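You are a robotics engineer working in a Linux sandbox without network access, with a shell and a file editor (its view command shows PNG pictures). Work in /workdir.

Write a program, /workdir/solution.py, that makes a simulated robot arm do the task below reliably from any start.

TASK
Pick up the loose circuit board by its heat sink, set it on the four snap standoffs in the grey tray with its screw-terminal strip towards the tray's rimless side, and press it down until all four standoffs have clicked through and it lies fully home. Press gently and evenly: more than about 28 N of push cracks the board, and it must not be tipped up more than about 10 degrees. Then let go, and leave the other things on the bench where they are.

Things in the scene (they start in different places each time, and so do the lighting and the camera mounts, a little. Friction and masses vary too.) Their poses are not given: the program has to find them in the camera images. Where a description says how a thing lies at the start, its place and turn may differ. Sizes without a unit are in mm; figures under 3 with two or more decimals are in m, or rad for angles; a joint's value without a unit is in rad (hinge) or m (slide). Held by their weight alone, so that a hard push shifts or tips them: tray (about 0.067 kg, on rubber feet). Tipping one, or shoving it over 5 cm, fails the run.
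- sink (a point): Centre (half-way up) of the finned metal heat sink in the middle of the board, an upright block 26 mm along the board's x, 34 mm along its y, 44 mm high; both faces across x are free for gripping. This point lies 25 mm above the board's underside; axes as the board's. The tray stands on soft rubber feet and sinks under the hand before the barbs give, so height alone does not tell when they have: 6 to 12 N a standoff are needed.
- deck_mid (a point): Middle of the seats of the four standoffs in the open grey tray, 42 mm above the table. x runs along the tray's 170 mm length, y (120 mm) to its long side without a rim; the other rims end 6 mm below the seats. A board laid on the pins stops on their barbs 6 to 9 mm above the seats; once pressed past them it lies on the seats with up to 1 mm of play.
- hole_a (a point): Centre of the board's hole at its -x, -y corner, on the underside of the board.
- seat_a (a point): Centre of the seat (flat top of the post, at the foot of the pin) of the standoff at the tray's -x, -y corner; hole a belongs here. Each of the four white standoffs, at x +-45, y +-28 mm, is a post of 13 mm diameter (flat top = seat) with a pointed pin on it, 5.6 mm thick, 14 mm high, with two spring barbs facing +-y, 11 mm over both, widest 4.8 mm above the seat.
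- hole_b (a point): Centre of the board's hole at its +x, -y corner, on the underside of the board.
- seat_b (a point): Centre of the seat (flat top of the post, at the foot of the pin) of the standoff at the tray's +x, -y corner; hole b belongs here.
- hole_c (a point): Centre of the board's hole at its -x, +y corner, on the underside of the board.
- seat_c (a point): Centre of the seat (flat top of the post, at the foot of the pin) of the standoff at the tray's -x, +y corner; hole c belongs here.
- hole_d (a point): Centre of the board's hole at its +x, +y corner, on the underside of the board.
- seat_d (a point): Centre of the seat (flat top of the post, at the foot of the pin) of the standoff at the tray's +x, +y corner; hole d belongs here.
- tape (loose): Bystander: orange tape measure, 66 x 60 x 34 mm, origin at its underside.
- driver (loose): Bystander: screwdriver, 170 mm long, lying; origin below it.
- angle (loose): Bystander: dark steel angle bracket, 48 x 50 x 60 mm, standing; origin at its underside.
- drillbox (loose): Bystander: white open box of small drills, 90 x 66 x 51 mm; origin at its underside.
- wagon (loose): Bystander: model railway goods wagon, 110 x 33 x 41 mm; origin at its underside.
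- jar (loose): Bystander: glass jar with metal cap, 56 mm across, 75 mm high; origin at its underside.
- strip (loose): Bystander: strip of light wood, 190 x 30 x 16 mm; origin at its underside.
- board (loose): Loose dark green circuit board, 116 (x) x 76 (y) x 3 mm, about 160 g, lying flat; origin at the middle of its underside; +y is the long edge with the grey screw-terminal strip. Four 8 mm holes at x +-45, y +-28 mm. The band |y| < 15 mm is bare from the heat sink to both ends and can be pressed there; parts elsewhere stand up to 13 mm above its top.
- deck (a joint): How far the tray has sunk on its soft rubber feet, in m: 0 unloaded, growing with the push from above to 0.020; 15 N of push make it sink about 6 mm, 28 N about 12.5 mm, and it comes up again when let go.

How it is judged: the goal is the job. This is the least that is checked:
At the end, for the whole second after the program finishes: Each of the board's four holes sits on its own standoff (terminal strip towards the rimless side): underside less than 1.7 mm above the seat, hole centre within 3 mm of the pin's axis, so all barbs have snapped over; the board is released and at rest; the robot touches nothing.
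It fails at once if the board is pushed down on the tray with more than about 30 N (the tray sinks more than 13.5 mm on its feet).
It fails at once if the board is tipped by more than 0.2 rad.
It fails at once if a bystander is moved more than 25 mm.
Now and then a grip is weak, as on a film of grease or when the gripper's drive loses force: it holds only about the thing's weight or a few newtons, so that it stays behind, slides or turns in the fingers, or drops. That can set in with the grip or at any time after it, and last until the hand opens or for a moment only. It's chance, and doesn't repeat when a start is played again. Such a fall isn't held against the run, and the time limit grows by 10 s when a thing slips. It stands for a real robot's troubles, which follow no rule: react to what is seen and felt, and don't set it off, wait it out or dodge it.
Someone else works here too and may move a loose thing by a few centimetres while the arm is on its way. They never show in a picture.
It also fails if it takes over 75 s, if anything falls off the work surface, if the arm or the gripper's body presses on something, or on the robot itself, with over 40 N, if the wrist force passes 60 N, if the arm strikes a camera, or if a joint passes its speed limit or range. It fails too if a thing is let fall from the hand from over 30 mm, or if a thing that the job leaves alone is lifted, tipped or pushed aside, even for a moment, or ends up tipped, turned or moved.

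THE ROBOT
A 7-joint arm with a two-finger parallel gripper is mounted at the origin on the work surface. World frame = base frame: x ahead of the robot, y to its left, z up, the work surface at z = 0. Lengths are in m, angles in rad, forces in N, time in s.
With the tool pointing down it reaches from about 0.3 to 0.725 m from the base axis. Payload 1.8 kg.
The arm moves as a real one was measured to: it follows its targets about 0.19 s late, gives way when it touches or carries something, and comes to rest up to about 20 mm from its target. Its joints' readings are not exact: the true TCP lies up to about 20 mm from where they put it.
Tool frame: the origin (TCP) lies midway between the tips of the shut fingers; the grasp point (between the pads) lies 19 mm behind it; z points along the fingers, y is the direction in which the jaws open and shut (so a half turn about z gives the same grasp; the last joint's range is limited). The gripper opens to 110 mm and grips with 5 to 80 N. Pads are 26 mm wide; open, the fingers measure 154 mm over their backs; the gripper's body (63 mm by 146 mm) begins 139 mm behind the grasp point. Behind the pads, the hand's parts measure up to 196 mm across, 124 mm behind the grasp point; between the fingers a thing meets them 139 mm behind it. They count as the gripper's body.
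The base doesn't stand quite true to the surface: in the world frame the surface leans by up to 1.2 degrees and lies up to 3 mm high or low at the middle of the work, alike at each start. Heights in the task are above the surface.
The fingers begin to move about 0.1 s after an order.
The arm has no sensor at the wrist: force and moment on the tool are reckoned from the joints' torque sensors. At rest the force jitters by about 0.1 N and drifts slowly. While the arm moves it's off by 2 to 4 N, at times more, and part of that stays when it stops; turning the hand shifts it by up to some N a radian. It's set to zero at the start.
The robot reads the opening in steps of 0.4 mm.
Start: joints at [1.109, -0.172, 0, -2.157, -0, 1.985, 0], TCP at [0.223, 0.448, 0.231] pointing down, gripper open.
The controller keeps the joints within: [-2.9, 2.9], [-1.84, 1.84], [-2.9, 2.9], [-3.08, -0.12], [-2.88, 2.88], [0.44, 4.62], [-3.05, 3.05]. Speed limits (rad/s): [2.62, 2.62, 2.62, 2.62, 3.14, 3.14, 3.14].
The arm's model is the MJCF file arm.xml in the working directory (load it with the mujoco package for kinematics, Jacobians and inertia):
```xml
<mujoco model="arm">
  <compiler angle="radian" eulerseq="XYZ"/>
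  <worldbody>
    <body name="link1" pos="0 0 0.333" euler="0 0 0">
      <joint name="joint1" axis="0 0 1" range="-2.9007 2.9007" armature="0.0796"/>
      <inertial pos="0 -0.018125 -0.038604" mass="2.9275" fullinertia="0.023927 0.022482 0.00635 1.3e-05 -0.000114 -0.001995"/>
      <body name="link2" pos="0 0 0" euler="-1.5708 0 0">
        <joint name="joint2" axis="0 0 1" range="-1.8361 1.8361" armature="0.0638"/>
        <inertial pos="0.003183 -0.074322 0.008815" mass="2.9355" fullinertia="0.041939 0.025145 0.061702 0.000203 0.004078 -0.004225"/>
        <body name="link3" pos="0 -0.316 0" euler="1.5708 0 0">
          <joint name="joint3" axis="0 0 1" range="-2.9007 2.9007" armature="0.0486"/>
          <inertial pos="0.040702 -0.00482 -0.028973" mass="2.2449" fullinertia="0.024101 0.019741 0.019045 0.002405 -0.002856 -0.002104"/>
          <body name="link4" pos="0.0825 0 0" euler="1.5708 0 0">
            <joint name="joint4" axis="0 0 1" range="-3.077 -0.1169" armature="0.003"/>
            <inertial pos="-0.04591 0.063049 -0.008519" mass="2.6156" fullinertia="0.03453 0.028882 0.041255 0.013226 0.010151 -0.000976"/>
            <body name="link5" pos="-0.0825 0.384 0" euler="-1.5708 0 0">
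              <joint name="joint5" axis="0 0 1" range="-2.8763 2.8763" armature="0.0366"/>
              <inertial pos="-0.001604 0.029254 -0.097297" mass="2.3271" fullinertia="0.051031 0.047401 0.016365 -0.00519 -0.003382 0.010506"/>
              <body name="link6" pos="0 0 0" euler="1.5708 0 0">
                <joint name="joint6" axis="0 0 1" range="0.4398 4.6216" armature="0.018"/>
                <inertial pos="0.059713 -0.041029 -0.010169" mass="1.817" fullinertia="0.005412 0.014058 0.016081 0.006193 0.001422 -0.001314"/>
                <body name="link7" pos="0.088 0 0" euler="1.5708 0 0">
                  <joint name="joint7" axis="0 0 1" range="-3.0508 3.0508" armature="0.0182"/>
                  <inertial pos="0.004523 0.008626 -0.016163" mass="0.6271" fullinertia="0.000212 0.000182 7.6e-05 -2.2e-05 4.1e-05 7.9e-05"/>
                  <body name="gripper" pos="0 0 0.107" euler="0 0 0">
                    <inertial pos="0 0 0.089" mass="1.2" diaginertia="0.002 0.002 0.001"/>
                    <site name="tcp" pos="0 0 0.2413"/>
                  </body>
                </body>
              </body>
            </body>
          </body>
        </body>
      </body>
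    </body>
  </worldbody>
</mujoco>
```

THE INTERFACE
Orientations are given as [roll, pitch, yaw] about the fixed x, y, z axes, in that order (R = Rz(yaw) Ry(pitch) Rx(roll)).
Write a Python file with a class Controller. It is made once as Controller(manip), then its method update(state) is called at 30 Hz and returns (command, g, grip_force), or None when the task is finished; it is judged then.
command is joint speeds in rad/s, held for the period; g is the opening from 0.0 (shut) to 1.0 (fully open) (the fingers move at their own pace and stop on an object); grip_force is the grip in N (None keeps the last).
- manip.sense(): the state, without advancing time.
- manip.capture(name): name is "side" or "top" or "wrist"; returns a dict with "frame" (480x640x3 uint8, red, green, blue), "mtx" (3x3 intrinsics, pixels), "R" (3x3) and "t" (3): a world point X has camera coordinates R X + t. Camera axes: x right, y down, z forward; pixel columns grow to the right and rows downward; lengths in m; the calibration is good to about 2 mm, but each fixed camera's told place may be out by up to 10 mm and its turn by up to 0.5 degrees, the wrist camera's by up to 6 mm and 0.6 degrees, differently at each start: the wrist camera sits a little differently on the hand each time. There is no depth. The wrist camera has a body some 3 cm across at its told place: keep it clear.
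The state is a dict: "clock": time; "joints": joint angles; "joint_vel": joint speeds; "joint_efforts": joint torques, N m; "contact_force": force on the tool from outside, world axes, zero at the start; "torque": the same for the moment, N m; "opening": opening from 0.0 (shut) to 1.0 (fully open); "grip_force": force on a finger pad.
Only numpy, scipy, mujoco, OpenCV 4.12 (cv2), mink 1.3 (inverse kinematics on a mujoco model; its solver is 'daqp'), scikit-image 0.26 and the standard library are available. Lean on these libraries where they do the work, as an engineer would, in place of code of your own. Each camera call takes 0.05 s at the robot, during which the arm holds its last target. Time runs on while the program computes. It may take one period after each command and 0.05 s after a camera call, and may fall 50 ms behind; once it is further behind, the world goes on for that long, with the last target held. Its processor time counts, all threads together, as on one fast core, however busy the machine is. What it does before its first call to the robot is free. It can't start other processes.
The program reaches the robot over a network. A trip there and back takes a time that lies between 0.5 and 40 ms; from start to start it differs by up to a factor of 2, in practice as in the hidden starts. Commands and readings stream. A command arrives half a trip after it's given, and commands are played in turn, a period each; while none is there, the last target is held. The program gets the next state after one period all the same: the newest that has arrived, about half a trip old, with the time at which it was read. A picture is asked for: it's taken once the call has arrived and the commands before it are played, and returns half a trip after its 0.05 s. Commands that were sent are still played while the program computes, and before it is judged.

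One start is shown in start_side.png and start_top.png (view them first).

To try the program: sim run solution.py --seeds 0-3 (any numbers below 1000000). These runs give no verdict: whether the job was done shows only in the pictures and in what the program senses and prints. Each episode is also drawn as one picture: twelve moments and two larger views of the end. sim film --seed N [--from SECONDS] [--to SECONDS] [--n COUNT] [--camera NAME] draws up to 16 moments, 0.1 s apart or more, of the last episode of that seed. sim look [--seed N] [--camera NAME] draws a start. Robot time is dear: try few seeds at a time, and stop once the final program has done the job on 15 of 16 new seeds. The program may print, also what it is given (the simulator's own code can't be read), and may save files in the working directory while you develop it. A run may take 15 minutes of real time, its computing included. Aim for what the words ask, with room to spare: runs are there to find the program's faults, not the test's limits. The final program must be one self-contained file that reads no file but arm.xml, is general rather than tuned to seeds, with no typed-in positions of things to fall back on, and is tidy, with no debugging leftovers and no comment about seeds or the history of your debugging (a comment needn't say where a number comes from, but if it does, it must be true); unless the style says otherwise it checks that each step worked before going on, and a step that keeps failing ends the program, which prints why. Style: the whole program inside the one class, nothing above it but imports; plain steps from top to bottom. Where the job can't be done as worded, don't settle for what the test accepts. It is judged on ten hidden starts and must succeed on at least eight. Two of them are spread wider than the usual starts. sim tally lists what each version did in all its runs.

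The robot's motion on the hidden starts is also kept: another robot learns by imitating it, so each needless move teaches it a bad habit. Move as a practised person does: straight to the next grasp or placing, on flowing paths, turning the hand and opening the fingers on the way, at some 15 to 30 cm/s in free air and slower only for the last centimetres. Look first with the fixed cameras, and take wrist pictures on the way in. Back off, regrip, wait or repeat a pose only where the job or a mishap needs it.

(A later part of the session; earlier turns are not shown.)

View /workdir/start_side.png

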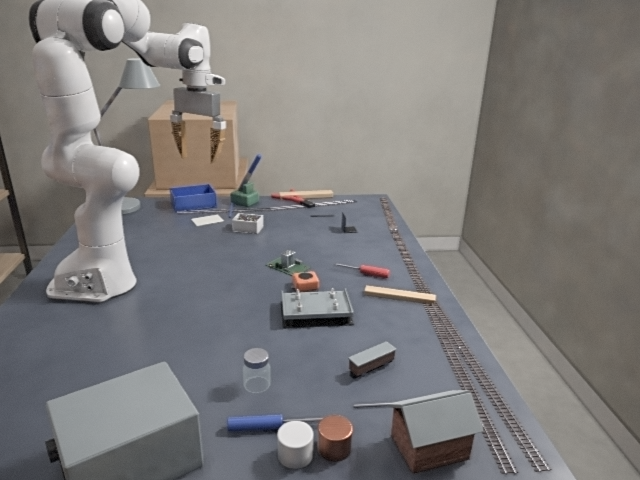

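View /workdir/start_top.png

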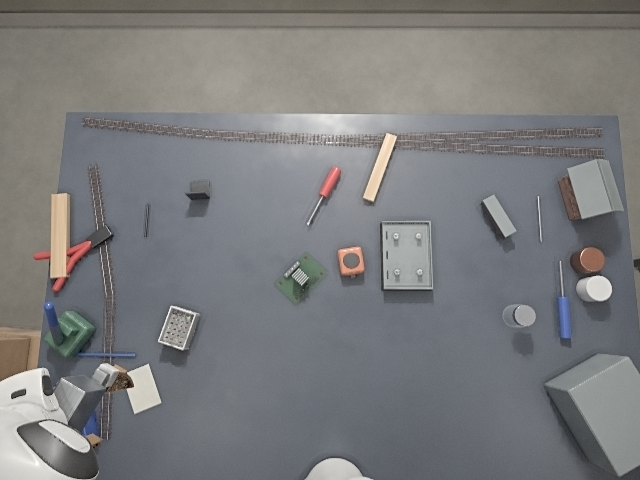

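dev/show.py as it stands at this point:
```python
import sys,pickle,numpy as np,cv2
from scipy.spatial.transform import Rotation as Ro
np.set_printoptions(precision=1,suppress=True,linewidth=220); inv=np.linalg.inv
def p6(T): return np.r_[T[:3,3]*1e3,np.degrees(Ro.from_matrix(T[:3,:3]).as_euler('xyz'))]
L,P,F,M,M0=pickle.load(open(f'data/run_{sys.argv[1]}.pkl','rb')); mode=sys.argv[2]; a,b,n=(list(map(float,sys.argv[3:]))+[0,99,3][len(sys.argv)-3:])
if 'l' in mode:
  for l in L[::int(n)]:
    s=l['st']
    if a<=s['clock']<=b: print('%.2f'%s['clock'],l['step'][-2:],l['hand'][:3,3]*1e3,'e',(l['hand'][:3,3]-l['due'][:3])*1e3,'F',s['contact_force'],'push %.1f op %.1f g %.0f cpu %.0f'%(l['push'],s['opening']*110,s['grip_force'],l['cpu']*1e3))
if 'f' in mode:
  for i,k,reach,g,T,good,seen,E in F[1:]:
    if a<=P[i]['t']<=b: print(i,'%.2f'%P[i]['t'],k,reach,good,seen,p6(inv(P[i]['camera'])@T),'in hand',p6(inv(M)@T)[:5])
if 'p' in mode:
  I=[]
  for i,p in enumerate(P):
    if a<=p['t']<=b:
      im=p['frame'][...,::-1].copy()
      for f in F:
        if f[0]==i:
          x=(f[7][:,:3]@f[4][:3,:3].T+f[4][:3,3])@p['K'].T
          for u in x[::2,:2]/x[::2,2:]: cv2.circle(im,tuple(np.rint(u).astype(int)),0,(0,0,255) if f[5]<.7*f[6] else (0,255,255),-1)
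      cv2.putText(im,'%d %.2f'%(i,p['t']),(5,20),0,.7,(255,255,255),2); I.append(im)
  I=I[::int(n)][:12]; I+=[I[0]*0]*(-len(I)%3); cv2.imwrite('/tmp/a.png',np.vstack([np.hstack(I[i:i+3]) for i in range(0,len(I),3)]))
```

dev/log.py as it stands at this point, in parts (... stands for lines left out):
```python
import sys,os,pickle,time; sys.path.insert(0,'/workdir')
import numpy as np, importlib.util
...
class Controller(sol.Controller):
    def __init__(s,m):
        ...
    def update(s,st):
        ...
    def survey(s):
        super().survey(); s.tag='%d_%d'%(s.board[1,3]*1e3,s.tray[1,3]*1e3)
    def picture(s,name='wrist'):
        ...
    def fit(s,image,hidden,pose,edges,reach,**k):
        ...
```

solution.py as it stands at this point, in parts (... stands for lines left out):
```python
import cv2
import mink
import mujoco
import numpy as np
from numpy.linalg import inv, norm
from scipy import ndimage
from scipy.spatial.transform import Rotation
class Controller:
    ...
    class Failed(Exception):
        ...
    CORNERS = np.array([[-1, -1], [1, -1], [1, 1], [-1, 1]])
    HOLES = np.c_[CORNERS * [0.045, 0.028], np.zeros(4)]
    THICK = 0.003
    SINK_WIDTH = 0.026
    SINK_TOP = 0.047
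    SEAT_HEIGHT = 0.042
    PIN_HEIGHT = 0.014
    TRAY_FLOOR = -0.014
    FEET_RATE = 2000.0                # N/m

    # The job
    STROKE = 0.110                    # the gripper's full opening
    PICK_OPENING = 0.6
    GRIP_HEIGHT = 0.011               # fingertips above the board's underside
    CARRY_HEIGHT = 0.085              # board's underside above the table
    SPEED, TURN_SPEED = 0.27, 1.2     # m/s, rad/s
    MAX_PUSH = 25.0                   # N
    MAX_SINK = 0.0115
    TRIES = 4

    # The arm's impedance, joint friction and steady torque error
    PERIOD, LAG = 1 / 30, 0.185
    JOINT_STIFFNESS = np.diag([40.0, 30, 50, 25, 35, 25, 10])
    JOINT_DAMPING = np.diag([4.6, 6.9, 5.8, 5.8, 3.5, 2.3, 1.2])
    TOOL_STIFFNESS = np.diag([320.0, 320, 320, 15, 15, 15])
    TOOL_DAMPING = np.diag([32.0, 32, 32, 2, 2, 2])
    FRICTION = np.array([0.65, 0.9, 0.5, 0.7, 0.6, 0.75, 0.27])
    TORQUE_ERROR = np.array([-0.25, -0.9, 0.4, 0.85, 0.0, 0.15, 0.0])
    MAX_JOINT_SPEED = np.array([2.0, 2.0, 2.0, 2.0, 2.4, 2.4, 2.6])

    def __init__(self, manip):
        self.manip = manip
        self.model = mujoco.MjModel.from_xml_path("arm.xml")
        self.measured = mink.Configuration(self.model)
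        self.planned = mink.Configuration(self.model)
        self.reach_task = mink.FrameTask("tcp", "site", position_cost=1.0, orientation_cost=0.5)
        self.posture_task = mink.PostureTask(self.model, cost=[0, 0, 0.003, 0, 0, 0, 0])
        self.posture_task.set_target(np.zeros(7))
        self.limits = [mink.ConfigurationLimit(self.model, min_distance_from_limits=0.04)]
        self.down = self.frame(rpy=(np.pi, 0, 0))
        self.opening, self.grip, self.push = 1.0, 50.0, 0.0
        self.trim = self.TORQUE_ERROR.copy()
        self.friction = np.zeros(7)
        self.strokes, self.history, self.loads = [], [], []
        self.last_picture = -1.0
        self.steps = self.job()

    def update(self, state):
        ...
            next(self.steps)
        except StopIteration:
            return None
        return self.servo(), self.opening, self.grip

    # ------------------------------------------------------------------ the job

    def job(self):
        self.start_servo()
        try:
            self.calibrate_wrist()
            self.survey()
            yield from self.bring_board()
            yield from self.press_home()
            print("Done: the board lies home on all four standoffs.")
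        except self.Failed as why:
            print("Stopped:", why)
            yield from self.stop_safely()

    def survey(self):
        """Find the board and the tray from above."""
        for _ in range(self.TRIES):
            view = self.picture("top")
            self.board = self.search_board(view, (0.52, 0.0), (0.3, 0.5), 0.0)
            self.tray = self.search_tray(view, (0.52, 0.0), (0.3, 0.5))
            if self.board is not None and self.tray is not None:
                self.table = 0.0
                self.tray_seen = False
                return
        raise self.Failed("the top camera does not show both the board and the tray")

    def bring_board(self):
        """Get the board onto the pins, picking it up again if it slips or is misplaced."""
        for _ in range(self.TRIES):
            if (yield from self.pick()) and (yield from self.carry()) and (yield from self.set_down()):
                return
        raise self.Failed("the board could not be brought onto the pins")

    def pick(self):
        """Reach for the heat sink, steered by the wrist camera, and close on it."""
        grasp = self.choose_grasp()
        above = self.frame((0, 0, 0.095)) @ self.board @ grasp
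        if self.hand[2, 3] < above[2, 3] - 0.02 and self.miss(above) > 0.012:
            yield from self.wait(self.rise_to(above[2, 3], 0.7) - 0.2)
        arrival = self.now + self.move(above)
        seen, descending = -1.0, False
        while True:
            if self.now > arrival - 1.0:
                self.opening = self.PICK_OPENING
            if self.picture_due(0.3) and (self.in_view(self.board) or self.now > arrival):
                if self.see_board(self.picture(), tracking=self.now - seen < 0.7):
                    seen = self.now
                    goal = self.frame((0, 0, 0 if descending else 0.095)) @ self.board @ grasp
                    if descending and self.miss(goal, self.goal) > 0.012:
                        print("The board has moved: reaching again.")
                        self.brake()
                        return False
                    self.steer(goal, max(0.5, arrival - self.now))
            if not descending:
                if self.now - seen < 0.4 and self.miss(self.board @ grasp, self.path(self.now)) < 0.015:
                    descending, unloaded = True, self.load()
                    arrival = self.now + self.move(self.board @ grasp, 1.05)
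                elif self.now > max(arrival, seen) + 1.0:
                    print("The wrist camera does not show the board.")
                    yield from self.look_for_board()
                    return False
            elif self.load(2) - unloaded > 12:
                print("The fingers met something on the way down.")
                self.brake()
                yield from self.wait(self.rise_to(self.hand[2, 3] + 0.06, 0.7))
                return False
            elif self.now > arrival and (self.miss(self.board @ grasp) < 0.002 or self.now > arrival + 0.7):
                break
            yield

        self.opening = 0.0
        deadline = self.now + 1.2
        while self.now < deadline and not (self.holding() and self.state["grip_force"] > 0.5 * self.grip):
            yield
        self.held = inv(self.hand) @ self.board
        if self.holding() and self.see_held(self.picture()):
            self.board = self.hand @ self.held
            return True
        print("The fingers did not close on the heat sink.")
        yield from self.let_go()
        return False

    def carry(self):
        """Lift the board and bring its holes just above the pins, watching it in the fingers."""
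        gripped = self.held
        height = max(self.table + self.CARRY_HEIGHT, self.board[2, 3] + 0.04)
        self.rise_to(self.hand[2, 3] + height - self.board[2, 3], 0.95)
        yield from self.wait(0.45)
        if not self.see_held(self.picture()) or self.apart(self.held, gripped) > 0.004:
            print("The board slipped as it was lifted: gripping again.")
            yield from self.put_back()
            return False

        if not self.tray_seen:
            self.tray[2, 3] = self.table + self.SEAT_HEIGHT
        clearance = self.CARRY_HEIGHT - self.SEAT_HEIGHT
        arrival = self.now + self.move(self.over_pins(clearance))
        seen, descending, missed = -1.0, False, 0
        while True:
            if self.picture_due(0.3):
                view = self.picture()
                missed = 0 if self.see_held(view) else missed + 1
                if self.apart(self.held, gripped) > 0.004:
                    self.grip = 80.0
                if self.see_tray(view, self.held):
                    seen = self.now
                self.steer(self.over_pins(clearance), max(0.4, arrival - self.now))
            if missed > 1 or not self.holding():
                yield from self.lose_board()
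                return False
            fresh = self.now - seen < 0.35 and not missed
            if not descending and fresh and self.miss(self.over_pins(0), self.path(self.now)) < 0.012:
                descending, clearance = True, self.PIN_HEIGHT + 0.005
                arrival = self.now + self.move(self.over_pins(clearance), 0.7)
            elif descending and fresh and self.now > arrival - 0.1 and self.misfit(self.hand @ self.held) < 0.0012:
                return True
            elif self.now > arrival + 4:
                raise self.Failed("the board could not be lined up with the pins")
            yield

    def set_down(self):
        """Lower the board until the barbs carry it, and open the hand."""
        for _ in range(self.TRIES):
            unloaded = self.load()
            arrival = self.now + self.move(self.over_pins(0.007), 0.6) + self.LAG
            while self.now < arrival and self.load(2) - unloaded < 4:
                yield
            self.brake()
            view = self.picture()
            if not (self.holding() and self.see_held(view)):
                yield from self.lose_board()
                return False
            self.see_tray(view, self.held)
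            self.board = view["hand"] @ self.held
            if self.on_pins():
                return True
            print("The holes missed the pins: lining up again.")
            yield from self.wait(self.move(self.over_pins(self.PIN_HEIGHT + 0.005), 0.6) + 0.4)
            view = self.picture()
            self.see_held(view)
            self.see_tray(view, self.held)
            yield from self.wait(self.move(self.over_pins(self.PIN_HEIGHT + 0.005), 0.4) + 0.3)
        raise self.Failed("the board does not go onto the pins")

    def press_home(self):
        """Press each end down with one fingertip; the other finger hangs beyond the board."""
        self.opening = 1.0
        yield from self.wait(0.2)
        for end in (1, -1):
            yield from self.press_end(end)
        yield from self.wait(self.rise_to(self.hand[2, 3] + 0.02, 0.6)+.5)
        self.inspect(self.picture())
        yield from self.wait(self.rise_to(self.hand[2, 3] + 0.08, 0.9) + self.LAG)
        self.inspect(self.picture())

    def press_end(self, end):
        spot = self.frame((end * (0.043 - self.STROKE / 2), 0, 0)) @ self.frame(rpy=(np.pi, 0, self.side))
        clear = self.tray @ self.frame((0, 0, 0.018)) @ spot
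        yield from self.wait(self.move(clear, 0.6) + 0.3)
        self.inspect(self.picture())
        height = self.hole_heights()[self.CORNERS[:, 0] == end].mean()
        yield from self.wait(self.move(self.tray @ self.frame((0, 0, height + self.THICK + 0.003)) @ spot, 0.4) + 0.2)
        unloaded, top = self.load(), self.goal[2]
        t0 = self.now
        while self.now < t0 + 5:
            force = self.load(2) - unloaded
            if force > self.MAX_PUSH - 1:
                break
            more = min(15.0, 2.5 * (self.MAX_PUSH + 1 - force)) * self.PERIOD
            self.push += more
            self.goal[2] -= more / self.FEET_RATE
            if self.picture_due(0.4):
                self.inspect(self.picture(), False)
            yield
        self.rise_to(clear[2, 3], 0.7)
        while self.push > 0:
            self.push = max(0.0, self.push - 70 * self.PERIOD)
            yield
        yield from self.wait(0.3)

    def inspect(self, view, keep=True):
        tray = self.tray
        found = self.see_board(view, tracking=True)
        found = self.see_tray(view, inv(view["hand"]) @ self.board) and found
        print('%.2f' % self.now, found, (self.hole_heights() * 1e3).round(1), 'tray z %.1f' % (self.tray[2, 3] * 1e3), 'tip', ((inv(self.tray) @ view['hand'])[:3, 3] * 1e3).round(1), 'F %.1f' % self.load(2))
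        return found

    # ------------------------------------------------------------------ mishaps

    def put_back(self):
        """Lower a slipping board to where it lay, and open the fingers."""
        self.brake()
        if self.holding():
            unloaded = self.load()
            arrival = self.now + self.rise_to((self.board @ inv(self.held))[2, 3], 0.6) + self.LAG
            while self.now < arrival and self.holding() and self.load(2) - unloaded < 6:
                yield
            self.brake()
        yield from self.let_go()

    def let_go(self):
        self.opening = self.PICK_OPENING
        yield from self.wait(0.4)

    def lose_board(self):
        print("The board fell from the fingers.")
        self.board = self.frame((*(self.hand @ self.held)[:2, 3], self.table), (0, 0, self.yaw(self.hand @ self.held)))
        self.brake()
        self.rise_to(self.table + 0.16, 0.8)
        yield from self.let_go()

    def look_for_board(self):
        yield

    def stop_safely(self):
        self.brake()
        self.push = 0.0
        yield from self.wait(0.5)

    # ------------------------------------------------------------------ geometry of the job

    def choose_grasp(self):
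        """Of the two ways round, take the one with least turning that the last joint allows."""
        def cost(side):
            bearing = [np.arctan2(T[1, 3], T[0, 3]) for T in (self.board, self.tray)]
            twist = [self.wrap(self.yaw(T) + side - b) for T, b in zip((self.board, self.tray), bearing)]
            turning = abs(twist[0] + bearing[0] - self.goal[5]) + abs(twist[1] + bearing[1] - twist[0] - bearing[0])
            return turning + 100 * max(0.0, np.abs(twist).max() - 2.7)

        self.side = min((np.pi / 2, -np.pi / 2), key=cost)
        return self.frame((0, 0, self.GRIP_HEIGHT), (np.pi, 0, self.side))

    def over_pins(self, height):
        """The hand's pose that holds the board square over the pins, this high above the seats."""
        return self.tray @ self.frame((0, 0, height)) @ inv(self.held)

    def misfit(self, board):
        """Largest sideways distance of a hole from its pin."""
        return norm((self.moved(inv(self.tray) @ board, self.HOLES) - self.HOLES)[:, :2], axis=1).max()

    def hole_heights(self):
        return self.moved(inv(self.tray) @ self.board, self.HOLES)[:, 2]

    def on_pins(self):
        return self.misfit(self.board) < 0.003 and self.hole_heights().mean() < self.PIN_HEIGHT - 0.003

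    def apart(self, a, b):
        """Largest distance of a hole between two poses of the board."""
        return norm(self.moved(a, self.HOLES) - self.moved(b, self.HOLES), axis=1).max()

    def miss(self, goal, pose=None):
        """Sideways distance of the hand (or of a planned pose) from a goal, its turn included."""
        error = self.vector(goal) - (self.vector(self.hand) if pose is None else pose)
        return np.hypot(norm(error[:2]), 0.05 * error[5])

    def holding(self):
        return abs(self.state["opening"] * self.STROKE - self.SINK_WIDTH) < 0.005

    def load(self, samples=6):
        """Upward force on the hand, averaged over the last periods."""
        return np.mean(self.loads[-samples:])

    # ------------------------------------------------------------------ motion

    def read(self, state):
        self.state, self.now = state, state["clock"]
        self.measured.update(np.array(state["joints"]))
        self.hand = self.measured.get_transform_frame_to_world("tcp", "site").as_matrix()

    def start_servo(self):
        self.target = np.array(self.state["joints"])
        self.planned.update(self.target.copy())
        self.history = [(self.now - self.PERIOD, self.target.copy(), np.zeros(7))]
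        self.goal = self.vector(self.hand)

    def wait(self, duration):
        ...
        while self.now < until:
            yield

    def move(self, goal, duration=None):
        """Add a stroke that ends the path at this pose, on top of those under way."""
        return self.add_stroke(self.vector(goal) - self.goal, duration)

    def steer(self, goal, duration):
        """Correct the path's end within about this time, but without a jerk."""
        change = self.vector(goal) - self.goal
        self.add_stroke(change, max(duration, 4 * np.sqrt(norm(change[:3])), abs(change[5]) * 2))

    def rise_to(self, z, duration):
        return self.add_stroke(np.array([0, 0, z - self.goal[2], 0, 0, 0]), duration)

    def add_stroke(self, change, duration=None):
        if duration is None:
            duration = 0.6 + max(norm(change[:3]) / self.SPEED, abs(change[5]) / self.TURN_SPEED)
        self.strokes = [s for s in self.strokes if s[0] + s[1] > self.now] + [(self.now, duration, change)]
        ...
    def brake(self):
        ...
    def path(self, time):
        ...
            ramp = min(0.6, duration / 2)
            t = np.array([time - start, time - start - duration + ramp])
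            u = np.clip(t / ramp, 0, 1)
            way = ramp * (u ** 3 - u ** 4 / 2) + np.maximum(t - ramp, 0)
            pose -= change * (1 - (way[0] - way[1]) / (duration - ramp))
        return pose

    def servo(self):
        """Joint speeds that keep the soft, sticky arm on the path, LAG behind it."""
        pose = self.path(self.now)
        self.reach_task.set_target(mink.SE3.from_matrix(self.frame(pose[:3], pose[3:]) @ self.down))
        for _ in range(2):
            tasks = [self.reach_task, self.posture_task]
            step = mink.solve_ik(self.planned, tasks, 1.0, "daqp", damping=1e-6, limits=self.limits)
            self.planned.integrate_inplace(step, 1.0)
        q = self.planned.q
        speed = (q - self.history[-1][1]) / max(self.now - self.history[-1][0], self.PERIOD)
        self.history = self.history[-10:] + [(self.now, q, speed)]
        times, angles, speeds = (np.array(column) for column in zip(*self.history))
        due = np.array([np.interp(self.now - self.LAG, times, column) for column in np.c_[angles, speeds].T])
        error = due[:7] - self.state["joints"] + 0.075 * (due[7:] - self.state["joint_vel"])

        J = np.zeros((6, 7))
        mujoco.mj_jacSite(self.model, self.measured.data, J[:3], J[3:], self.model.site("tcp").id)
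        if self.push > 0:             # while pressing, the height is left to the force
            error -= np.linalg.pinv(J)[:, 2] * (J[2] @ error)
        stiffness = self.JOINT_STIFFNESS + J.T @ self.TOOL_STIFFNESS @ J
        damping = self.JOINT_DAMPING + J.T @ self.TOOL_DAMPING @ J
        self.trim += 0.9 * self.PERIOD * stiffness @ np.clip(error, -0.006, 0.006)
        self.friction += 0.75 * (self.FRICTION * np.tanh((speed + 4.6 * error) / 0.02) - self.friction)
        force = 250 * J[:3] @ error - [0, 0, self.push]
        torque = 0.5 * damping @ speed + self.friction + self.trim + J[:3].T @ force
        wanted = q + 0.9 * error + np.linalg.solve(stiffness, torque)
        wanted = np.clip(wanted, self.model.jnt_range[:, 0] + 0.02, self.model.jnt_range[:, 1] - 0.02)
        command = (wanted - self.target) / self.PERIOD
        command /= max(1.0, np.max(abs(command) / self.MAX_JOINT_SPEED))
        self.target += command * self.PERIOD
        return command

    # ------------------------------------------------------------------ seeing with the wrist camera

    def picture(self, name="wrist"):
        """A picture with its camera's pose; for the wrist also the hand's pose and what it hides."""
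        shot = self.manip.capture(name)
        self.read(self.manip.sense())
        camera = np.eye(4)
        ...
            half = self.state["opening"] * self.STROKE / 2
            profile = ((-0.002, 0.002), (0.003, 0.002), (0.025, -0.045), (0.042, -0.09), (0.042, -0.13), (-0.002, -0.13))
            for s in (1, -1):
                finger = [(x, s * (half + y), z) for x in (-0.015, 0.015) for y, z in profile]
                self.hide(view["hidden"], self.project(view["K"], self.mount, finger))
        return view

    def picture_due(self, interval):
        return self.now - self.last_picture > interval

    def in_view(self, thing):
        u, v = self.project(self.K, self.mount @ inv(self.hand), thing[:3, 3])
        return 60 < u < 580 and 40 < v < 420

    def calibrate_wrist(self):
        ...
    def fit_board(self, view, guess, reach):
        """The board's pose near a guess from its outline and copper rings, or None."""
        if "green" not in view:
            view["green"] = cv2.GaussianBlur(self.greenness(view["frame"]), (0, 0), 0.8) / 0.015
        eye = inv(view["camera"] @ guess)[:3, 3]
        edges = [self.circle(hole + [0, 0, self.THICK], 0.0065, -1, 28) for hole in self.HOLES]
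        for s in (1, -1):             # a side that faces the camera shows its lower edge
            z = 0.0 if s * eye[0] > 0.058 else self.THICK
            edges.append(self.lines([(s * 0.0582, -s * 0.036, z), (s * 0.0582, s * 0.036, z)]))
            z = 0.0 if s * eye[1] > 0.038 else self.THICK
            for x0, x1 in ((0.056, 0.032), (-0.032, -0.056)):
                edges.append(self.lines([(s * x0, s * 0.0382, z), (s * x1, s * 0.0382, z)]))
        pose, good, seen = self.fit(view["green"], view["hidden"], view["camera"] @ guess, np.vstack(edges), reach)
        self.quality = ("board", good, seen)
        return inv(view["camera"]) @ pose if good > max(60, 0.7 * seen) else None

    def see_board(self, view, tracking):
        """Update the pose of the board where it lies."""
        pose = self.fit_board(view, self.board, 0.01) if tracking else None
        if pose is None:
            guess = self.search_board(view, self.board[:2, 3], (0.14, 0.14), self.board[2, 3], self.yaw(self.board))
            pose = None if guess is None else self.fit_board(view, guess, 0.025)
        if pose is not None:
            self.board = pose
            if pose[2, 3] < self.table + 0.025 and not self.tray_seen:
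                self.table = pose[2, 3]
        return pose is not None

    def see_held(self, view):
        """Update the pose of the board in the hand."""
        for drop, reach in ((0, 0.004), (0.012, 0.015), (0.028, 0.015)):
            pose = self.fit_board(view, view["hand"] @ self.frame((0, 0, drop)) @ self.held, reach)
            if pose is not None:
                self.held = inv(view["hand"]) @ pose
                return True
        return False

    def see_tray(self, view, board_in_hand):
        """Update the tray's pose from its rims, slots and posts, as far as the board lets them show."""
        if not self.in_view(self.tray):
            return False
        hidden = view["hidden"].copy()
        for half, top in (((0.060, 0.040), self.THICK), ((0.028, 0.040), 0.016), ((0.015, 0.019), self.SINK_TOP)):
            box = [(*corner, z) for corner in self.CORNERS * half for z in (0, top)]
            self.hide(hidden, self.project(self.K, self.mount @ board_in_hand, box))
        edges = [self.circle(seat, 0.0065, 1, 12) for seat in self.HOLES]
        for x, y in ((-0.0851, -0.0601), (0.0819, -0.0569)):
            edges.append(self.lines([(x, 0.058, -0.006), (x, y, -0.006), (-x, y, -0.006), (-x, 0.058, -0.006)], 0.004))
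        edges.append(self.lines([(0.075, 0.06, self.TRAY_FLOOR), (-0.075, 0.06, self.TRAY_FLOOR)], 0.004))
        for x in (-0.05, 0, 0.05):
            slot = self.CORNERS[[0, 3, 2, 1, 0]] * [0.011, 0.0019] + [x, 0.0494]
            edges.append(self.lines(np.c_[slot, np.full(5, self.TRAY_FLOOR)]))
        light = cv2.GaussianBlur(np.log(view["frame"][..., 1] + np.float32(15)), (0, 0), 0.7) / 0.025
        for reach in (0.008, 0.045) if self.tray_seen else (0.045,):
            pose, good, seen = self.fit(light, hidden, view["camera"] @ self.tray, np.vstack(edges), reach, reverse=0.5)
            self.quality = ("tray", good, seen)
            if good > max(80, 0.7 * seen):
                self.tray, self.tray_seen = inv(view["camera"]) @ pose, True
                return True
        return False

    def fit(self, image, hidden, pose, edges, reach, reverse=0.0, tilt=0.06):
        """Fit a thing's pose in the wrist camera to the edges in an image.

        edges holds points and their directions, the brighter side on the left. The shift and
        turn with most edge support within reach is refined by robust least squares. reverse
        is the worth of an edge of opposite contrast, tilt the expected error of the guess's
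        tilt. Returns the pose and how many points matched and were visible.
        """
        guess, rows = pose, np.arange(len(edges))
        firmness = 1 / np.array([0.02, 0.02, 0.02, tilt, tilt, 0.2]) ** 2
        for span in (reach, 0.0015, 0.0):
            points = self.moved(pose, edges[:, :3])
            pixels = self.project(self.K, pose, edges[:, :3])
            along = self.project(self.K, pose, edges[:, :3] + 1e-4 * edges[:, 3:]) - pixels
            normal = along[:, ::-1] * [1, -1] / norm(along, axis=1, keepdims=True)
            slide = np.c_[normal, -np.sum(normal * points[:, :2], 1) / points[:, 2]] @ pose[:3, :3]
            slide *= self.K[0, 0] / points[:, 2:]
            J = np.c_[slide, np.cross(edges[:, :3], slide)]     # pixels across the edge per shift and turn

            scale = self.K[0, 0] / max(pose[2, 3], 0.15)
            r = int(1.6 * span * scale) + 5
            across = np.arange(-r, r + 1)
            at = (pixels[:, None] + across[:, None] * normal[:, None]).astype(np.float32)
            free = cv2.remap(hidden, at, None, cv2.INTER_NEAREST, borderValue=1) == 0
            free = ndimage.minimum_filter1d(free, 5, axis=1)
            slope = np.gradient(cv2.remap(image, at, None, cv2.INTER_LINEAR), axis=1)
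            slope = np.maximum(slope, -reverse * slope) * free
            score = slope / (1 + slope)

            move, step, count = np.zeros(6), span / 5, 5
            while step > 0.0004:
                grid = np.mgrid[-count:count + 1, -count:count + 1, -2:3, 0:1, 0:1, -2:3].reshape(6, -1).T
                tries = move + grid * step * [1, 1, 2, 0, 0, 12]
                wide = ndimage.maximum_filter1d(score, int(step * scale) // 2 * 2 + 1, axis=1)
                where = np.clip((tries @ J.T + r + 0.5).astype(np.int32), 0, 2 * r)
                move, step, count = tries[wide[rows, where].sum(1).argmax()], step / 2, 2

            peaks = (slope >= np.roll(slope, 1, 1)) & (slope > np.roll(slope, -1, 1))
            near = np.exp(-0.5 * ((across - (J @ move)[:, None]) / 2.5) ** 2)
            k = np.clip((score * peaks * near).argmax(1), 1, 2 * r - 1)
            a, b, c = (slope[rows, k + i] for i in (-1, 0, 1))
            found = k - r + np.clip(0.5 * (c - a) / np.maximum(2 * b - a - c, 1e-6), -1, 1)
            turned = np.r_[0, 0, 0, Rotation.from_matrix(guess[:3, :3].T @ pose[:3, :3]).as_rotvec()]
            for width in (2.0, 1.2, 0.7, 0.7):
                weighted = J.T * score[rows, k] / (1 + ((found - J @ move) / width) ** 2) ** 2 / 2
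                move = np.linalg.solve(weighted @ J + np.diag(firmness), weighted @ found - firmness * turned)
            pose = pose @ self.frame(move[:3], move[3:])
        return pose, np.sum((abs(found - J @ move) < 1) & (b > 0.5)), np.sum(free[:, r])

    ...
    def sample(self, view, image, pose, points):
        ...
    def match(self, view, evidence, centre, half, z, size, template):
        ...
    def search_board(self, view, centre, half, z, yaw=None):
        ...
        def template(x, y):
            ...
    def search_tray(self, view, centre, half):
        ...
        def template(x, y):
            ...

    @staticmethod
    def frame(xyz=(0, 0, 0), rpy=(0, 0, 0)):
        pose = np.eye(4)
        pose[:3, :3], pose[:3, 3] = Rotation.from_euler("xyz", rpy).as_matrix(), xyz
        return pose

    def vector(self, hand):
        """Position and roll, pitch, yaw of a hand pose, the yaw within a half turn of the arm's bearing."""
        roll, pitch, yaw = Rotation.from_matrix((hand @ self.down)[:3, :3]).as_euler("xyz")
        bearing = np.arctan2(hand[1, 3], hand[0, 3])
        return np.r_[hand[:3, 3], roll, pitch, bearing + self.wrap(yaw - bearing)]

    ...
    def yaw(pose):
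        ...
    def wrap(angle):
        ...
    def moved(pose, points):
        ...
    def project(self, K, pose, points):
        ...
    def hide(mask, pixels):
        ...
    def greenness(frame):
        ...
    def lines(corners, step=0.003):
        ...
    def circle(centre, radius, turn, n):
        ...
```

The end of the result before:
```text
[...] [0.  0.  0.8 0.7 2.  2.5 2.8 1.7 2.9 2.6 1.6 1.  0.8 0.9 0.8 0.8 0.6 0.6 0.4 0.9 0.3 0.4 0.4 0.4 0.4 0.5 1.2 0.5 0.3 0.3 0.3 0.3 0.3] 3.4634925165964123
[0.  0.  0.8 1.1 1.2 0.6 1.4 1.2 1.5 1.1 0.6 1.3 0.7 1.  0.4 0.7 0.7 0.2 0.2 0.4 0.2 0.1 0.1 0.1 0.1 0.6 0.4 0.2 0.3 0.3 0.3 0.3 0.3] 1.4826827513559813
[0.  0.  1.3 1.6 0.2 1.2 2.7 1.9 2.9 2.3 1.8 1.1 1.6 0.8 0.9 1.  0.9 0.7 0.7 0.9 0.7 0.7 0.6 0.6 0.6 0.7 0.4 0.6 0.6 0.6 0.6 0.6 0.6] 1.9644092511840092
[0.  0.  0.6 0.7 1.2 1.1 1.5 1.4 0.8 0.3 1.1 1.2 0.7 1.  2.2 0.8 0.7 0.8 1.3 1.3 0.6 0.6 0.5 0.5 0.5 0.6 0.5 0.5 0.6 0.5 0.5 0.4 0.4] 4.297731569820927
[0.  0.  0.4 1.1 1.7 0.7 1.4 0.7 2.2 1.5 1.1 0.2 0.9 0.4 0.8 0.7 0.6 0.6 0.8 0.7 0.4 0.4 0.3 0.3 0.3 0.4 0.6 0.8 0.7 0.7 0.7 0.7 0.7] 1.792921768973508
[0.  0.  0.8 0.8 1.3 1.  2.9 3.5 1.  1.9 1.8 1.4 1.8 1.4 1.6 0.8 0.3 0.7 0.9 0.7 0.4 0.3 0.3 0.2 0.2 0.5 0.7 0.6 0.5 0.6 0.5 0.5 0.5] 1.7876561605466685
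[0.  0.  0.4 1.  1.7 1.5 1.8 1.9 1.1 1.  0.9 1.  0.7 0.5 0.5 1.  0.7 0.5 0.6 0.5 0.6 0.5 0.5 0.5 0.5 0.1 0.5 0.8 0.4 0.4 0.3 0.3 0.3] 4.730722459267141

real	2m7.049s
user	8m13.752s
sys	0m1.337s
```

```bash
cd /workdir; python - <<'E'
s=open('solution.py').read()
def rep(a,b):
    global s
    assert s.count(a)==1,(a,s.count(a)); s=s.replace(a,b)
def between(a,b,new):
    global s
    i=s.index(a); j=s.index(b,i); s=s[:i]+new+s[j:]
between("    # The job\n","    def __init__",'''    # The job
    STROKE = 0.110                    # the gripper's full opening
    PICK_OPENING = 0.6
    GRIP, FIRM_GRIP = 50.0, 80.0      # N
    GRIP_HEIGHT = 0.011               # fingertips above the board's underside
    HOVER = 0.095                     # above the grasp, where the reach curves down
    CARRY_HEIGHT = 0.085              # board's underside above the table
    SPEED, TURN_SPEED = 0.26, 1.2     # m/s, rad/s
    SLIP = 0.004                      # movement in the fingers that counts as a slip
    HOME = 0.0015                     # a hole lower than this over its seat has snapped in
    MAX_PUSH, MAX_SINK = 25.0, 0.012  # N, m
    TRIES = 6

    # The arm's impedance, joint friction and steady torque error
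    PERIOD, LAG = 1 / 30, 0.145
    JOINT_STIFFNESS = np.diag([40.0, 30, 50, 25, 35, 25, 10])
    JOINT_DAMPING = np.diag([5.0, 6.0, 9.0, 4.5, 5.5, 2.4, 1.15])
    TOOL_STIFFNESS = np.diag([320.0, 320, 320, 15, 15, 15])
    TOOL_DAMPING = np.diag([35.0, 35, 35, 2.5, 2.5, 2.5])
    FRICTION = np.array([0.78, 0.97, 0.6, 0.78, 0.85, 0.82, 0.4])
    TORQUE_ERROR = np.array([-0.1, -1.0, 0.6, 0.95, 0.0, 0.15, 0.0])
    MAX_JOINT_SPEED = np.array([2.0, 2.0, 2.0, 2.0, 2.4, 2.4, 2.6])

''')
rep("self.opening, self.grip, self.push = 1.0, 50.0, 0.0","self.opening, self.grip, self.push, self.lead = 1.0, self.GRIP, 0.0, 0.0")
rep("        self.last_picture = -1.0\n","        self.last_picture = -1.0\n        self.table, self.tray_seen = 0.0, False\n")
between("    def job(self):","    # ------------------------------------------------------------------ geometry",'''    def job(self):
        self.start_servo()
        try:
            self.calibrate_wrist()
            yield from self.survey()
            yield from self.bring_board()
            yield from self.press_home()
            print("Done: the board lies home on all four standoffs.")
        except self.Failed as why:
            print("Stopped:", why)
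            self.brake()
            self.push = 0.0
            yield from self.wait(0.5)

    def survey(self):
        """Find the board and the tray from above."""
        for _ in range(self.TRIES):
            view = self.picture("top")
            self.board, self.tray = self.search_board(view, *self.BENCH, 0.0), self.search_tray(view, *self.BENCH)
            yield
            if self.board is not None and self.tray is not None:
                return
        raise self.Failed("the top camera does not show both the board and the tray")

    def bring_board(self):
        """Get the board onto the pins, picking it up again if it slips or is misplaced."""
        for _ in range(self.TRIES):
            if not (yield from self.reach()):
                continue
            if (yield from self.fell_onto_pins()):
                return
            if not ((yield from self.close()) and (yield from self.lift()) and (yield from self.carry())):
                continue
            if (yield from self.set_down()) and (yield from self.release()):
                return
        raise self.Failed("the board could not be brought onto the pins")

    def reach(self):
        """Bring the open fingers round the heat sink, steered by the wrist camera."""
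        grasp = self.choose_grasp()
        hover = self.HOVER
        if self.miss(self.board @ grasp) < 0.012:
            hover = 0.0
        elif self.hand[2, 3] < self.board[2, 3] + self.HOVER - 0.02:
            yield from self.wait(self.rise_to(self.board[2, 3] + self.HOVER, 0.8) - 0.2)
        arrival = self.now + self.move(self.frame((0, 0, hover)) @ self.board @ grasp)
        seen, unloaded = -1.0, self.load()
        while True:
            if self.now > arrival - 1.0:
                self.opening = self.PICK_OPENING
            if self.picture_due() and (self.in_view(self.board) or self.now > arrival):
                if self.see_board((yield from self.look()), tracking=self.now - seen < 0.8):
                    seen = self.now
                    goal = self.frame((0, 0, hover)) @ self.board @ grasp
                    if not hover and self.miss(goal, self.goal) > 0.012:
                        print("The board has moved: reaching again.")
                        self.brake()
                        return False
                    self.steer(goal, arrival - self.now)
            fresh = self.now - seen < 0.45
            if hover and fresh and self.miss(self.board @ grasp, self.path(self.now)) < 0.02:
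                hover, unloaded = 0.0, self.load()
                arrival = self.now + self.move(self.board @ grasp, 1.1)
            elif not hover and self.load(2) - unloaded > 12:
                print("The fingers met something on the way down.")
                self.brake()
                yield from self.wait(self.rise_to(self.hand[2, 3] + 0.06, 0.7))
                return False
            elif not hover and fresh and self.now > arrival + min(0.7, 200 * (self.miss(self.board @ grasp) - 0.002)):
                return True
            elif self.now > max(arrival, seen) + 1.0:
                print("The wrist camera does not show the board.")
                yield from self.look_from_above()
                return False
            yield

    def close(self):
        """Close on the heat sink and note how the board sits in the hand."""
        self.opening = 0.0
        deadline = self.now + 1.2
        while self.now < deadline and not (self.holding() and self.state["grip_force"] > 0.5 * self.grip):
            yield
        self.held = inv(self.hand) @ self.board
        if self.holding() and self.see_held(self.picture()):
            self.board = self.hand @ self.held
            return True
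        print("The fingers did not close on the heat sink.")
        yield from self.let_go()
        return False

    def lift(self):
        """Start the lift, and make sure that the board comes along."""
        gripped = self.held
        height = max(self.table + self.CARRY_HEIGHT, self.board[2, 3] + 0.04)
        self.rise_to(self.hand[2, 3] + height - self.board[2, 3], 0.95)
        yield from self.wait(0.4)
        if self.see_held((yield from self.look())) and self.apart(self.held, gripped) < self.SLIP:
            return True
        print("The board slipped as it was lifted: gripping again.")
        yield from self.put_back()
        return False

    def carry(self):
        """Bring the holes just above the pins, watching the board in the fingers on the way."""
        gripped = self.held
        if not self.tray_seen:
            self.tray[2, 3] = self.table + self.SEAT_HEIGHT
        high, low = self.CARRY_HEIGHT - self.SEAT_HEIGHT, self.PIN_HEIGHT + 0.005
        height, seen, missed = high, -1.0, 0
        arrival = self.now + self.move(self.over_pins(height))
        while True:
            if self.picture_due():
                view = yield from self.look()
                missed = 0 if self.see_held(view) else missed + 1
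                if self.apart(self.held, gripped) > self.SLIP and self.grip < self.FIRM_GRIP:
                    print("The board is slipping: gripping harder.")
                    self.grip = self.FIRM_GRIP
                if self.see_tray(view, self.held, widely=self.now > arrival):
                    seen = self.now
                self.steer(self.over_pins(height), arrival - self.now)
            if missed > 1 or not self.holding():
                yield from self.lose_board()
                return False
            fresh = self.now - seen < 0.4 and not missed
            if height == high and fresh and self.miss(self.over_pins(low), self.path(self.now)) < 0.015:
                height = low
                arrival = self.now + self.move(self.over_pins(height), 0.7)
            elif height == low and fresh and self.now > arrival - 0.15 and self.lined_up(self.now - arrival):
                return True
            elif self.now > arrival + 5:
                raise self.Failed("the board could not be lined up with the pins")
            yield

    def set_down(self):
        """Lower the board until the barbs carry it."""
        for _ in range(self.TRIES):
            unloaded = self.load()
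            arrival = self.now + self.move(self.over_pins(0.007), 0.6) + self.LAG
            while self.now < arrival and self.load(2) - unloaded < 5:
                yield
            self.brake()
            view = self.picture()
            if not (self.holding() and self.see_held(view)):
                yield from self.lose_board()
                return False
            self.board = view["hand"] @ self.held
            if self.see_tray(view, self.held) and self.on_pins():
                return True
            print("The holes missed the pins: lining up again.")
            yield from self.wait(self.move(self.over_pins(self.PIN_HEIGHT + 0.005), 0.6) + self.LAG)
            view = self.picture()
            self.see_held(view)
            self.see_tray(view, self.held)
            yield from self.wait(self.move(self.over_pins(self.PIN_HEIGHT + 0.005), 0.4) + self.LAG)
        raise self.Failed("the board does not go onto the pins")

    def release(self):
        """Open the hand wide and make sure that the board stays on the pins."""
        self.opening = 1.0
        yield from self.wait(0.25)
        yield from self.inspect()
        return self.on_pins()

    def press_home(self):
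        """Press the ends down in turn, since all four barbs at once may need more than the board bears."""
        self.opening = 1.0
        rest = self.tray
        for _ in range(self.TRIES):
            heights = self.hole_heights()
            ends = [end for end in (1, -1) if heights[self.CORNERS[:, 0] == end].max() > self.HOME]
            if not ends:
                yield from self.wait(max(self.rise_to(rest[2, 3] + 0.1, 1.0), 0.0) + self.LAG)
                return
            yield from self.press_end(ends[0], rest, other_home=len(ends) == 1)
            yield from self.inspect()
            if not self.on_pins():
                raise self.Failed("the board has come off the pins")
            rest = np.vstack([self.tray[:2], rest[2:]])
        raise self.Failed("the barbs do not give under the push that the board bears")

    def press_end(self, end, rest, other_home):
        """Push with one fingertip between two standoffs, while the other finger hangs beyond the board."""
        holes = self.CORNERS[:, 0] == end
        heights = self.hole_heights()
        x = 0.047 if other_home else 0.043      # inside the holes a loose far end cannot lever up
        touch = rest @ self.frame((end * (x - self.STROKE / 2), 0, heights[holes].max() + self.THICK + 0.002), (np.pi, 0, self.side))
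        if self.state["opening"] < 0.7:
            yield from self.wait(0.25)
        yield from self.wait(self.move(touch, 0.7) + 0.1)

        unloaded, deadline, sunk = self.load(), self.now + 5, 0.0
        while self.now < deadline:
            force = self.load(2) - unloaded
            if force < self.MAX_PUSH - 1 and sunk < self.MAX_SINK:
                more = min(15.0, 2.5 * (self.MAX_PUSH + 1 - force)) * self.PERIOD
                self.push += more
                self.goal[2] -= more / self.FEET_RATE
            elif force > self.MAX_PUSH + 1.5:
                break
            else:
                deadline = min(deadline, self.now + 0.7)
            if force > 7 and self.picture_due(0.2) and self.see_both(self.picture()):
                sunk = rest[2, 3] - self.tray[2, 3]
                if self.hole_heights()[holes].max() < 0.001:
                    break
            yield

        clear = rest[2, 3] + heights[~holes].max() + self.THICK + 0.009
        arrival = self.now + self.rise_to(clear, 0.65)
        while self.now < arrival - 0.1 or self.push > 0:
            self.push = max(0.0, self.push - 70 * self.PERIOD)
            yield

    def inspect(self):
        """See how the board lies on the tray."""
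        for _ in range(self.TRIES):
            if self.see_both(self.picture()):
                return
            yield from self.wait(0.1)
        raise self.Failed("the wrist camera does not show the board on the tray")

    # ------------------------------------------------------------------ mishaps

    def put_back(self):
        """Lower a slipping board to where it lay, and open the fingers."""
        self.brake()
        if self.holding():
            unloaded = self.load()
            arrival = self.now + self.rise_to((self.board @ inv(self.held))[2, 3], 0.6) + self.LAG
            while self.now < arrival and self.holding() and self.load(2) - unloaded < 6:
                yield
            self.brake()
        yield from self.let_go()

    def let_go(self):
        self.opening = self.PICK_OPENING
        yield from self.wait(0.35)

    def lose_board(self):
        """Stop, and expect the board below the hand."""
        print("The board fell from the fingers.")
        last = self.hand @ self.held
        self.board = self.frame((*last[:2, 3], self.table), (0, 0, self.yaw(last)))
        self.brake()
        yield from self.let_go()
        yield from self.wait(self.rise_to(self.table + 0.15, 0.7))
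        if not self.see_board(self.picture(), tracking=False):
            yield from self.look_from_above()

    def fell_onto_pins(self):
        """A dropped board may have found the pins by itself."""
        if self.tray_seen and self.misfit(self.board) < 0.02:
            return self.see_both((yield from self.look())) and self.on_pins()
        return False

    def look_from_above(self):
        """Swing the arm out of the top camera's way and find the board again."""
        self.brake()
        yield from self.wait(self.rise_to(self.table + 0.2, 0.9) - 0.3)
        aside = self.frame(rpy=(0, 0, 0.7 if self.goal[1] > -0.05 else -0.7)) @ self.pose(self.goal)
        yield from self.wait(self.move(aside) + self.LAG)
        self.board = self.search_board(self.picture("top"), *self.BENCH, self.table)
        yield
        if self.board is None:
            raise self.Failed("no camera shows the board")

''')
rep("    FEET_RATE = 2000.0                # N/m\n","    FEET_RATE = 2000.0                # N/m\n    BENCH = (0.52, 0.0), (0.3, 0.5)   # middle and half size of the area within reach\n")
rep("    def hole_heights(self):",'''    def lined_up(self, waited):
        """Whether the held board may go down. The pins' points guide it, so the bar eases with time."""
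        return self.misfit(self.hand @ self.held) < min(0.0025, 0.0013 + 0.001 * waited)

    def hole_heights(self):''')
rep("abs(self.state[\"opening\"] * self.STROKE - self.SINK_WIDTH) < 0.005","-0.008 < self.state[\"opening\"] * self.STROKE - self.SINK_WIDTH < 0.004")
between("    def steer(","    def rise_to",'''    def steer(self, goal, duration):
        """Correct the path's end in about this time. The height comes first; the noisier tilt is averaged."""
        change = self.vector(goal) - self.goal
        self.add_stroke(change * [0, 0, 1, 0.5, 0.5, 0], 0.6)
        self.add_stroke(change * [1, 1, 0, 0, 0, 1], max(duration, 0.4, 3.5 * np.sqrt(norm(change[:2])), 2 * abs(change[5])))

''')
between("    def servo(self):","    # ------------------------------------------------------------------ seeing",'''    def ik_step(self, time):
        """The joint step from the planned posture to the path's pose at this time."""
        self.reach_task.set_target(mink.SE3.from_matrix(self.pose(self.path(time))))
        tasks = [self.reach_task, self.posture_task]
        return mink.solve_ik(self.planned, tasks, 1.0, "daqp", damping=1e-6, limits=self.limits)

    def servo(self):
        """Joint speeds that keep the soft, sticky arm on the path, LAG behind it."""
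        for _ in range(2):
            self.planned.integrate_inplace(self.ik_step(self.now), 1.0)
        q, ahead, behind = self.planned.q, self.ik_step(self.now + self.PERIOD), self.ik_step(self.now - self.PERIOD)
        speed, acceleration = (ahead - behind) / (2 * self.PERIOD), (ahead + behind) / self.PERIOD ** 2
        self.history = self.history[-10:] + [np.r_[self.now, q, speed]]
        times, *columns = np.array(self.history).T
        due = np.array([np.interp(self.now - self.LAG, times, column) for column in columns])
        speed_error = due[7:] - self.state["joint_vel"]
        error = due[:7] - self.state["joints"] + 0.07 * speed_error

        data, J, inertia = self.measured.data, np.zeros((6, 7)), self.measured.get_inertia_matrix()
        mujoco.mj_jacSite(self.model, data, J[:3], J[3:], self.model.site("tcp").id)
        if self.push > 0:             # while pressing, the height is left to the force
            error -= np.linalg.pinv(J)[:, 2] * (J[2] @ error)
            acceleration[:] = 0
        stiffness = self.JOINT_STIFFNESS + J.T @ self.TOOL_STIFFNESS @ J
        damping = self.JOINT_DAMPING + J.T @ self.TOOL_DAMPING @ J
        self.trim += 0.65 * self.PERIOD * stiffness @ np.clip(error, -0.005, 0.005)
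        self.friction += 0.72 * (self.FRICTION * np.tanh((speed + 5.8 * error) / 0.012) - self.friction)
        torque = inertia @ (0.7 * np.clip(acceleration, -5, 5) + 1.7 * speed_error) + 0.72 * damping @ speed
        torque += self.friction + self.trim - J[2] * self.push
        wanted = q + self.lead * speed + 0.4 * error + np.linalg.solve(stiffness, torque)
        wanted = np.clip(wanted, self.model.jnt_range[:, 0] + 0.02, self.model.jnt_range[:, 1] - 0.02)
        command = (wanted - self.target) / self.PERIOD
        command /= max(1.0, np.max(abs(command) / self.MAX_JOINT_SPEED))
        self.target += command * self.PERIOD
        return command

''')
rep("        self.history = [(self.now - self.PERIOD, self.target.copy(), np.zeros(7))]\n","")
rep('''    def picture_due(self, interval):
''','''    def look(self):
        """A wrist picture on the move. The arm's target runs ahead to bridge the camera's pause."""
        self.lead = 0.021
        yield
        self.lead = 0.0
        return self.picture()

    def picture_due(self, interval=0.25):
''')
between("    def see_board(","    def see_held",'''    def see_board(self, view, tracking):
        """Update the pose of the board where it lies: on the table or, after a fall, on the tray."""
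        pose = self.fit_board(view, self.board, 0.01) if tracking else None
        for z in [self.table, self.tray[2, 3] + 0.01][:1 + self.tray_seen]:
            if pose is None:
                guess = self.search_board(view, self.board[:2, 3], (0.14, 0.14), z, self.yaw(self.board))
                pose = None if guess is None else self.fit_board(view, guess, 0.025)
        if pose is not None:
            self.board = pose
            if not self.tray_seen and pose[2, 3] < self.table + 0.025:
                self.table = pose[2, 3]
        return pose is not None

    def see_both(self, view):
        """Update the poses of the tray and of the board on it."""
        pose = self.fit_board(view, self.board, 0.015)
        if pose is None or not self.see_tray(view, inv(view["hand"]) @ pose):
            return False
        self.board = pose
        return True

''')
rep("def see_tray(self, view, board_in_hand):","def see_tray(self, view, board_in_hand, widely=False):")
between("        for reach in (0.008, 0.045)","    def fit(self",'''        guesses = [((0, 0), 0.012)] * self.tray_seen + [((0, 0), 0.04)]
        guesses += [(corner * 0.035, 0.04) for corner in self.CORNERS] * widely
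        for shift, reach in guesses:
            guess = view["camera"] @ self.tray @ self.frame((*shift, 0))
            pose, good, seen = self.fit(light, hidden, guess, np.vstack(edges), reach, reverse=0.5)
            if good > max(80, 0.7 * seen):
                self.tray, self.tray_seen = inv(view["camera"]) @ pose, True
                return True
        return False

''')
rep("    def vector(self, hand):",'''    def pose(self, vector):
        return self.frame(vector[:3], vector[3:]) @ self.down

    def vector(self, hand):''')
rep("max(self.rise_to(rest[2, 3] + 0.1, 1.0), 0.0)","self.rise_to(rest[2, 3] + 0.1, 1.0)")
s=''.join(l for l in s.splitlines(True) if 'self.quality' not in l)
open('solution.py','w').write(s)
d=open('dev/log.py').read()
d=d.replace("        super().survey(); s.tag","        yield from super().survey(); s.tag")
d+='''    def see_both(s,v):
        r=super().see_both(v); s.L[-1]['both']=(r,s.hole_heights(),s.tray[2,3],s.load(2),(np.linalg.inv(s.tray)@v['hand'])[:3,3],s.misfit(s.board),s.now); return r
'''
open('dev/log.py','w').write(d)
open('dev/show.py','a').write('''if 'b' in mode:
  for l in L:
    if 'both' in l: r,h,z,f,tip,mf,t=l['both']; print('%.2f'%t,r,h*1e3,'z %.1f F %.1f push %.1f'%(z*1e3,f,l['push']),tip*1e3,'misfit %.1f'%(mf*1e3))
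''')
E
rm data/run_*; sim run dev/log.py --seeds 0-3; for f in data/run_*; do k=${f#data/run_}; echo $k; python dev/show.py ${k%.pkl} b; done
```

```text
seed 0: ran (6.44 s, 0.37 s of it while the program computed)
  peaks (forces smoothed over 0.04 s; joint_speed as a share of its limit): {'wrist_N': 3.05, 'joint_speed': 0.26}
  printed:
    Traceback (most recent call last):
      File "/workdir/dev/log.py", line 9, in update
        try: r=super().update(st)
               ~~~~~~~~~~~~~~^^^^
      File "/workdir/solution.py", line 79, in update
        next(self.steps)
        ~~~~^^^^^^^^^^^^
      File "/workdir/solution.py", line 91, in job
        yield from self.bring_board()
      File "/workdir/solution.py", line 117, in bring_board
        if not ((yield from self.close()) and (yield from self.lift()) and (yield from self.carry())):
                                                                            ^^^^^^^^^^^^^^^^^^^^^^^
      File "/workdir/solution.py", line 203, in carry
        if self.see_tray(view, self.held, widely=self.now > arrival):
           ~~~~~~~~~~~~~^^^^^^^^^^^^^^^^^^^^^^^^^^^^^^^^^^^^^^^^^^^^
      File "/workdir/solution.py", line 605, in see_tray
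        guesses += [(corner * 0.035, 0.04) for corner in self.CORNERS] * widely
                   ~~~~~~~~~~~~~~~~~~~~~~~~~~~~~~~~~~~~~~~~~~~~~~~~~~~~^~~~~~~~
    TypeError: can't multiply sequence by non-int of type 'numpy.bool'
    log 187_-122
seed 1: ran (7.73 s, 0.38 s of it while the program computed)
  peaks (forces smoothed over 0.04 s; joint_speed as a share of its limit): {'wrist_N': 7.85, 'joint_speed': 0.28}
  printed:
    Traceback (most recent call last):
      File "/workdir/dev/log.py", line 9, in update
        try: r=super().update(st)
               ~~~~~~~~~~~~~~^^^^
      File "/workdir/solution.py", line 79, in update
        next(self.steps)
        ~~~~^^^^^^^^^^^^
      File "/workdir/solution.py", line 91, in job
        yield from self.bring_board()
      File "/workdir/solution.py", line 117, in bring_board
        if not ((yield from self.close()) and (yield from self.lift()) and (yield from self.carry())):
                                                                            ^^^^^^^^^^^^^^^^^^^^^^^
      File "/workdir/solution.py", line 203, in carry
        if self.see_tray(view, self.held, widely=self.now > arrival):
           ~~~~~~~~~~~~~^^^^^^^^^^^^^^^^^^^^^^^^^^^^^^^^^^^^^^^^^^^^
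      File "/workdir/solution.py", line 605, in see_tray
        guesses += [(corner * 0.035, 0.04) for corner in self.CORNERS] * widely
                   ~~~~~~~~~~~~~~~~~~~~~~~~~~~~~~~~~~~~~~~~~~~~~~~~~~~~^~~~~~~~
    TypeError: can't multiply sequence by non-int of type 'numpy.bool'
    log -65_253
seed 2: ran (8.12 s, 0.38 s of it while the program computed)
  peaks (forces smoothed over 0.04 s; joint_speed as a share of its limit): {'wrist_N': 2.99, 'joint_speed': 0.21}; upsets: ['board was moved 19 mm at 2.2 s']
  printed:
    Traceback (most recent call last):
      File "/workdir/dev/log.py", line 9, in update
        try: r=super().update(st)
               ~~~~~~~~~~~~~~^^^^
      File "/workdir/solution.py", line 79, in update
        next(self.steps)
        ~~~~^^^^^^^^^^^^
      File "/workdir/solution.py", line 91, in job
        yield from self.bring_board()
      File "/workdir/solution.py", line 117, in bring_board
        if not ((yield from self.close()) and (yield from self.lift()) and (yield from self.carry())):
                                                                            ^^^^^^^^^^^^^^^^^^^^^^^
      File "/workdir/solution.py", line 203, in carry
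        if self.see_tray(view, self.held, widely=self.now > arrival):
           ~~~~~~~~~~~~~^^^^^^^^^^^^^^^^^^^^^^^^^^^^^^^^^^^^^^^^^^^^
      File "/workdir/solution.py", line 605, in see_tray
        guesses += [(corner * 0.035, 0.04) for corner in self.CORNERS] * widely
                   ~~~~~~~~~~~~~~~~~~~~~~~~~~~~~~~~~~~~~~~~~~~~~~~~~~~~^~~~~~~~
    TypeError: can't multiply sequence by non-int of type 'numpy.bool'
    log 160_-290
seed 3: ran (9.19 s, 0.4 s of it while the program computed)
  peaks (forces smoothed over 0.04 s; joint_speed as a share of its limit): {'wrist_N': 3.33, 'joint_speed': 0.47}; upsets: ['board was moved 25 mm at 3.2 s']
  printed:
    The board is slipping: gripping harder.
    Traceback (most recent call last):
      File "/workdir/dev/log.py", line 9, in update
        try: r=super().update(st)
               ~~~~~~~~~~~~~~^^^^
      File "/workdir/solution.py", line 79, in update
        next(self.steps)
        ~~~~^^^^^^^^^^^^
      File "/workdir/solution.py", line 91, in job
        yield from self.bring_board()
      File "/workdir/solution.py", line 117, in bring_board
        if not ((yield from self.close()) and (yield from self.lift()) and (yield from self.carry())):
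                                                                            ^^^^^^^^^^^^^^^^^^^^^^^
      File "/workdir/solution.py", line 203, in carry
        if self.see_tray(view, self.held, widely=self.now > arrival):
           ~~~~~~~~~~~~~^^^^^^^^^^^^^^^^^^^^^^^^^^^^^^^^^^^^^^^^^^^^
      File "/workdir/solution.py", line 605, in see_tray
        guesses += [(corner * 0.035, 0.04) for corner in self.CORNERS] * widely
                   ~~~~~~~~~~~~~~~~~~~~~~~~~~~~~~~~~~~~~~~~~~~~~~~~~~~~^~~~~~~~
    TypeError: can't multiply sequence by non-int of type 'numpy.bool'
    log -305_169
seed 0 drawn, picture: /workdir/pics/film_29_0.png
seed 1 drawn, picture: /workdir/pics/film_29_1.png
seed 2 drawn, picture: /workdir/pics/film_29_2.png
seed 3 drawn, picture: /workdir/pics/film_29_3.png
4 run
-305_169.pkl
-65_253.pkl
160_-290.pkl
187_-122.pkl
```

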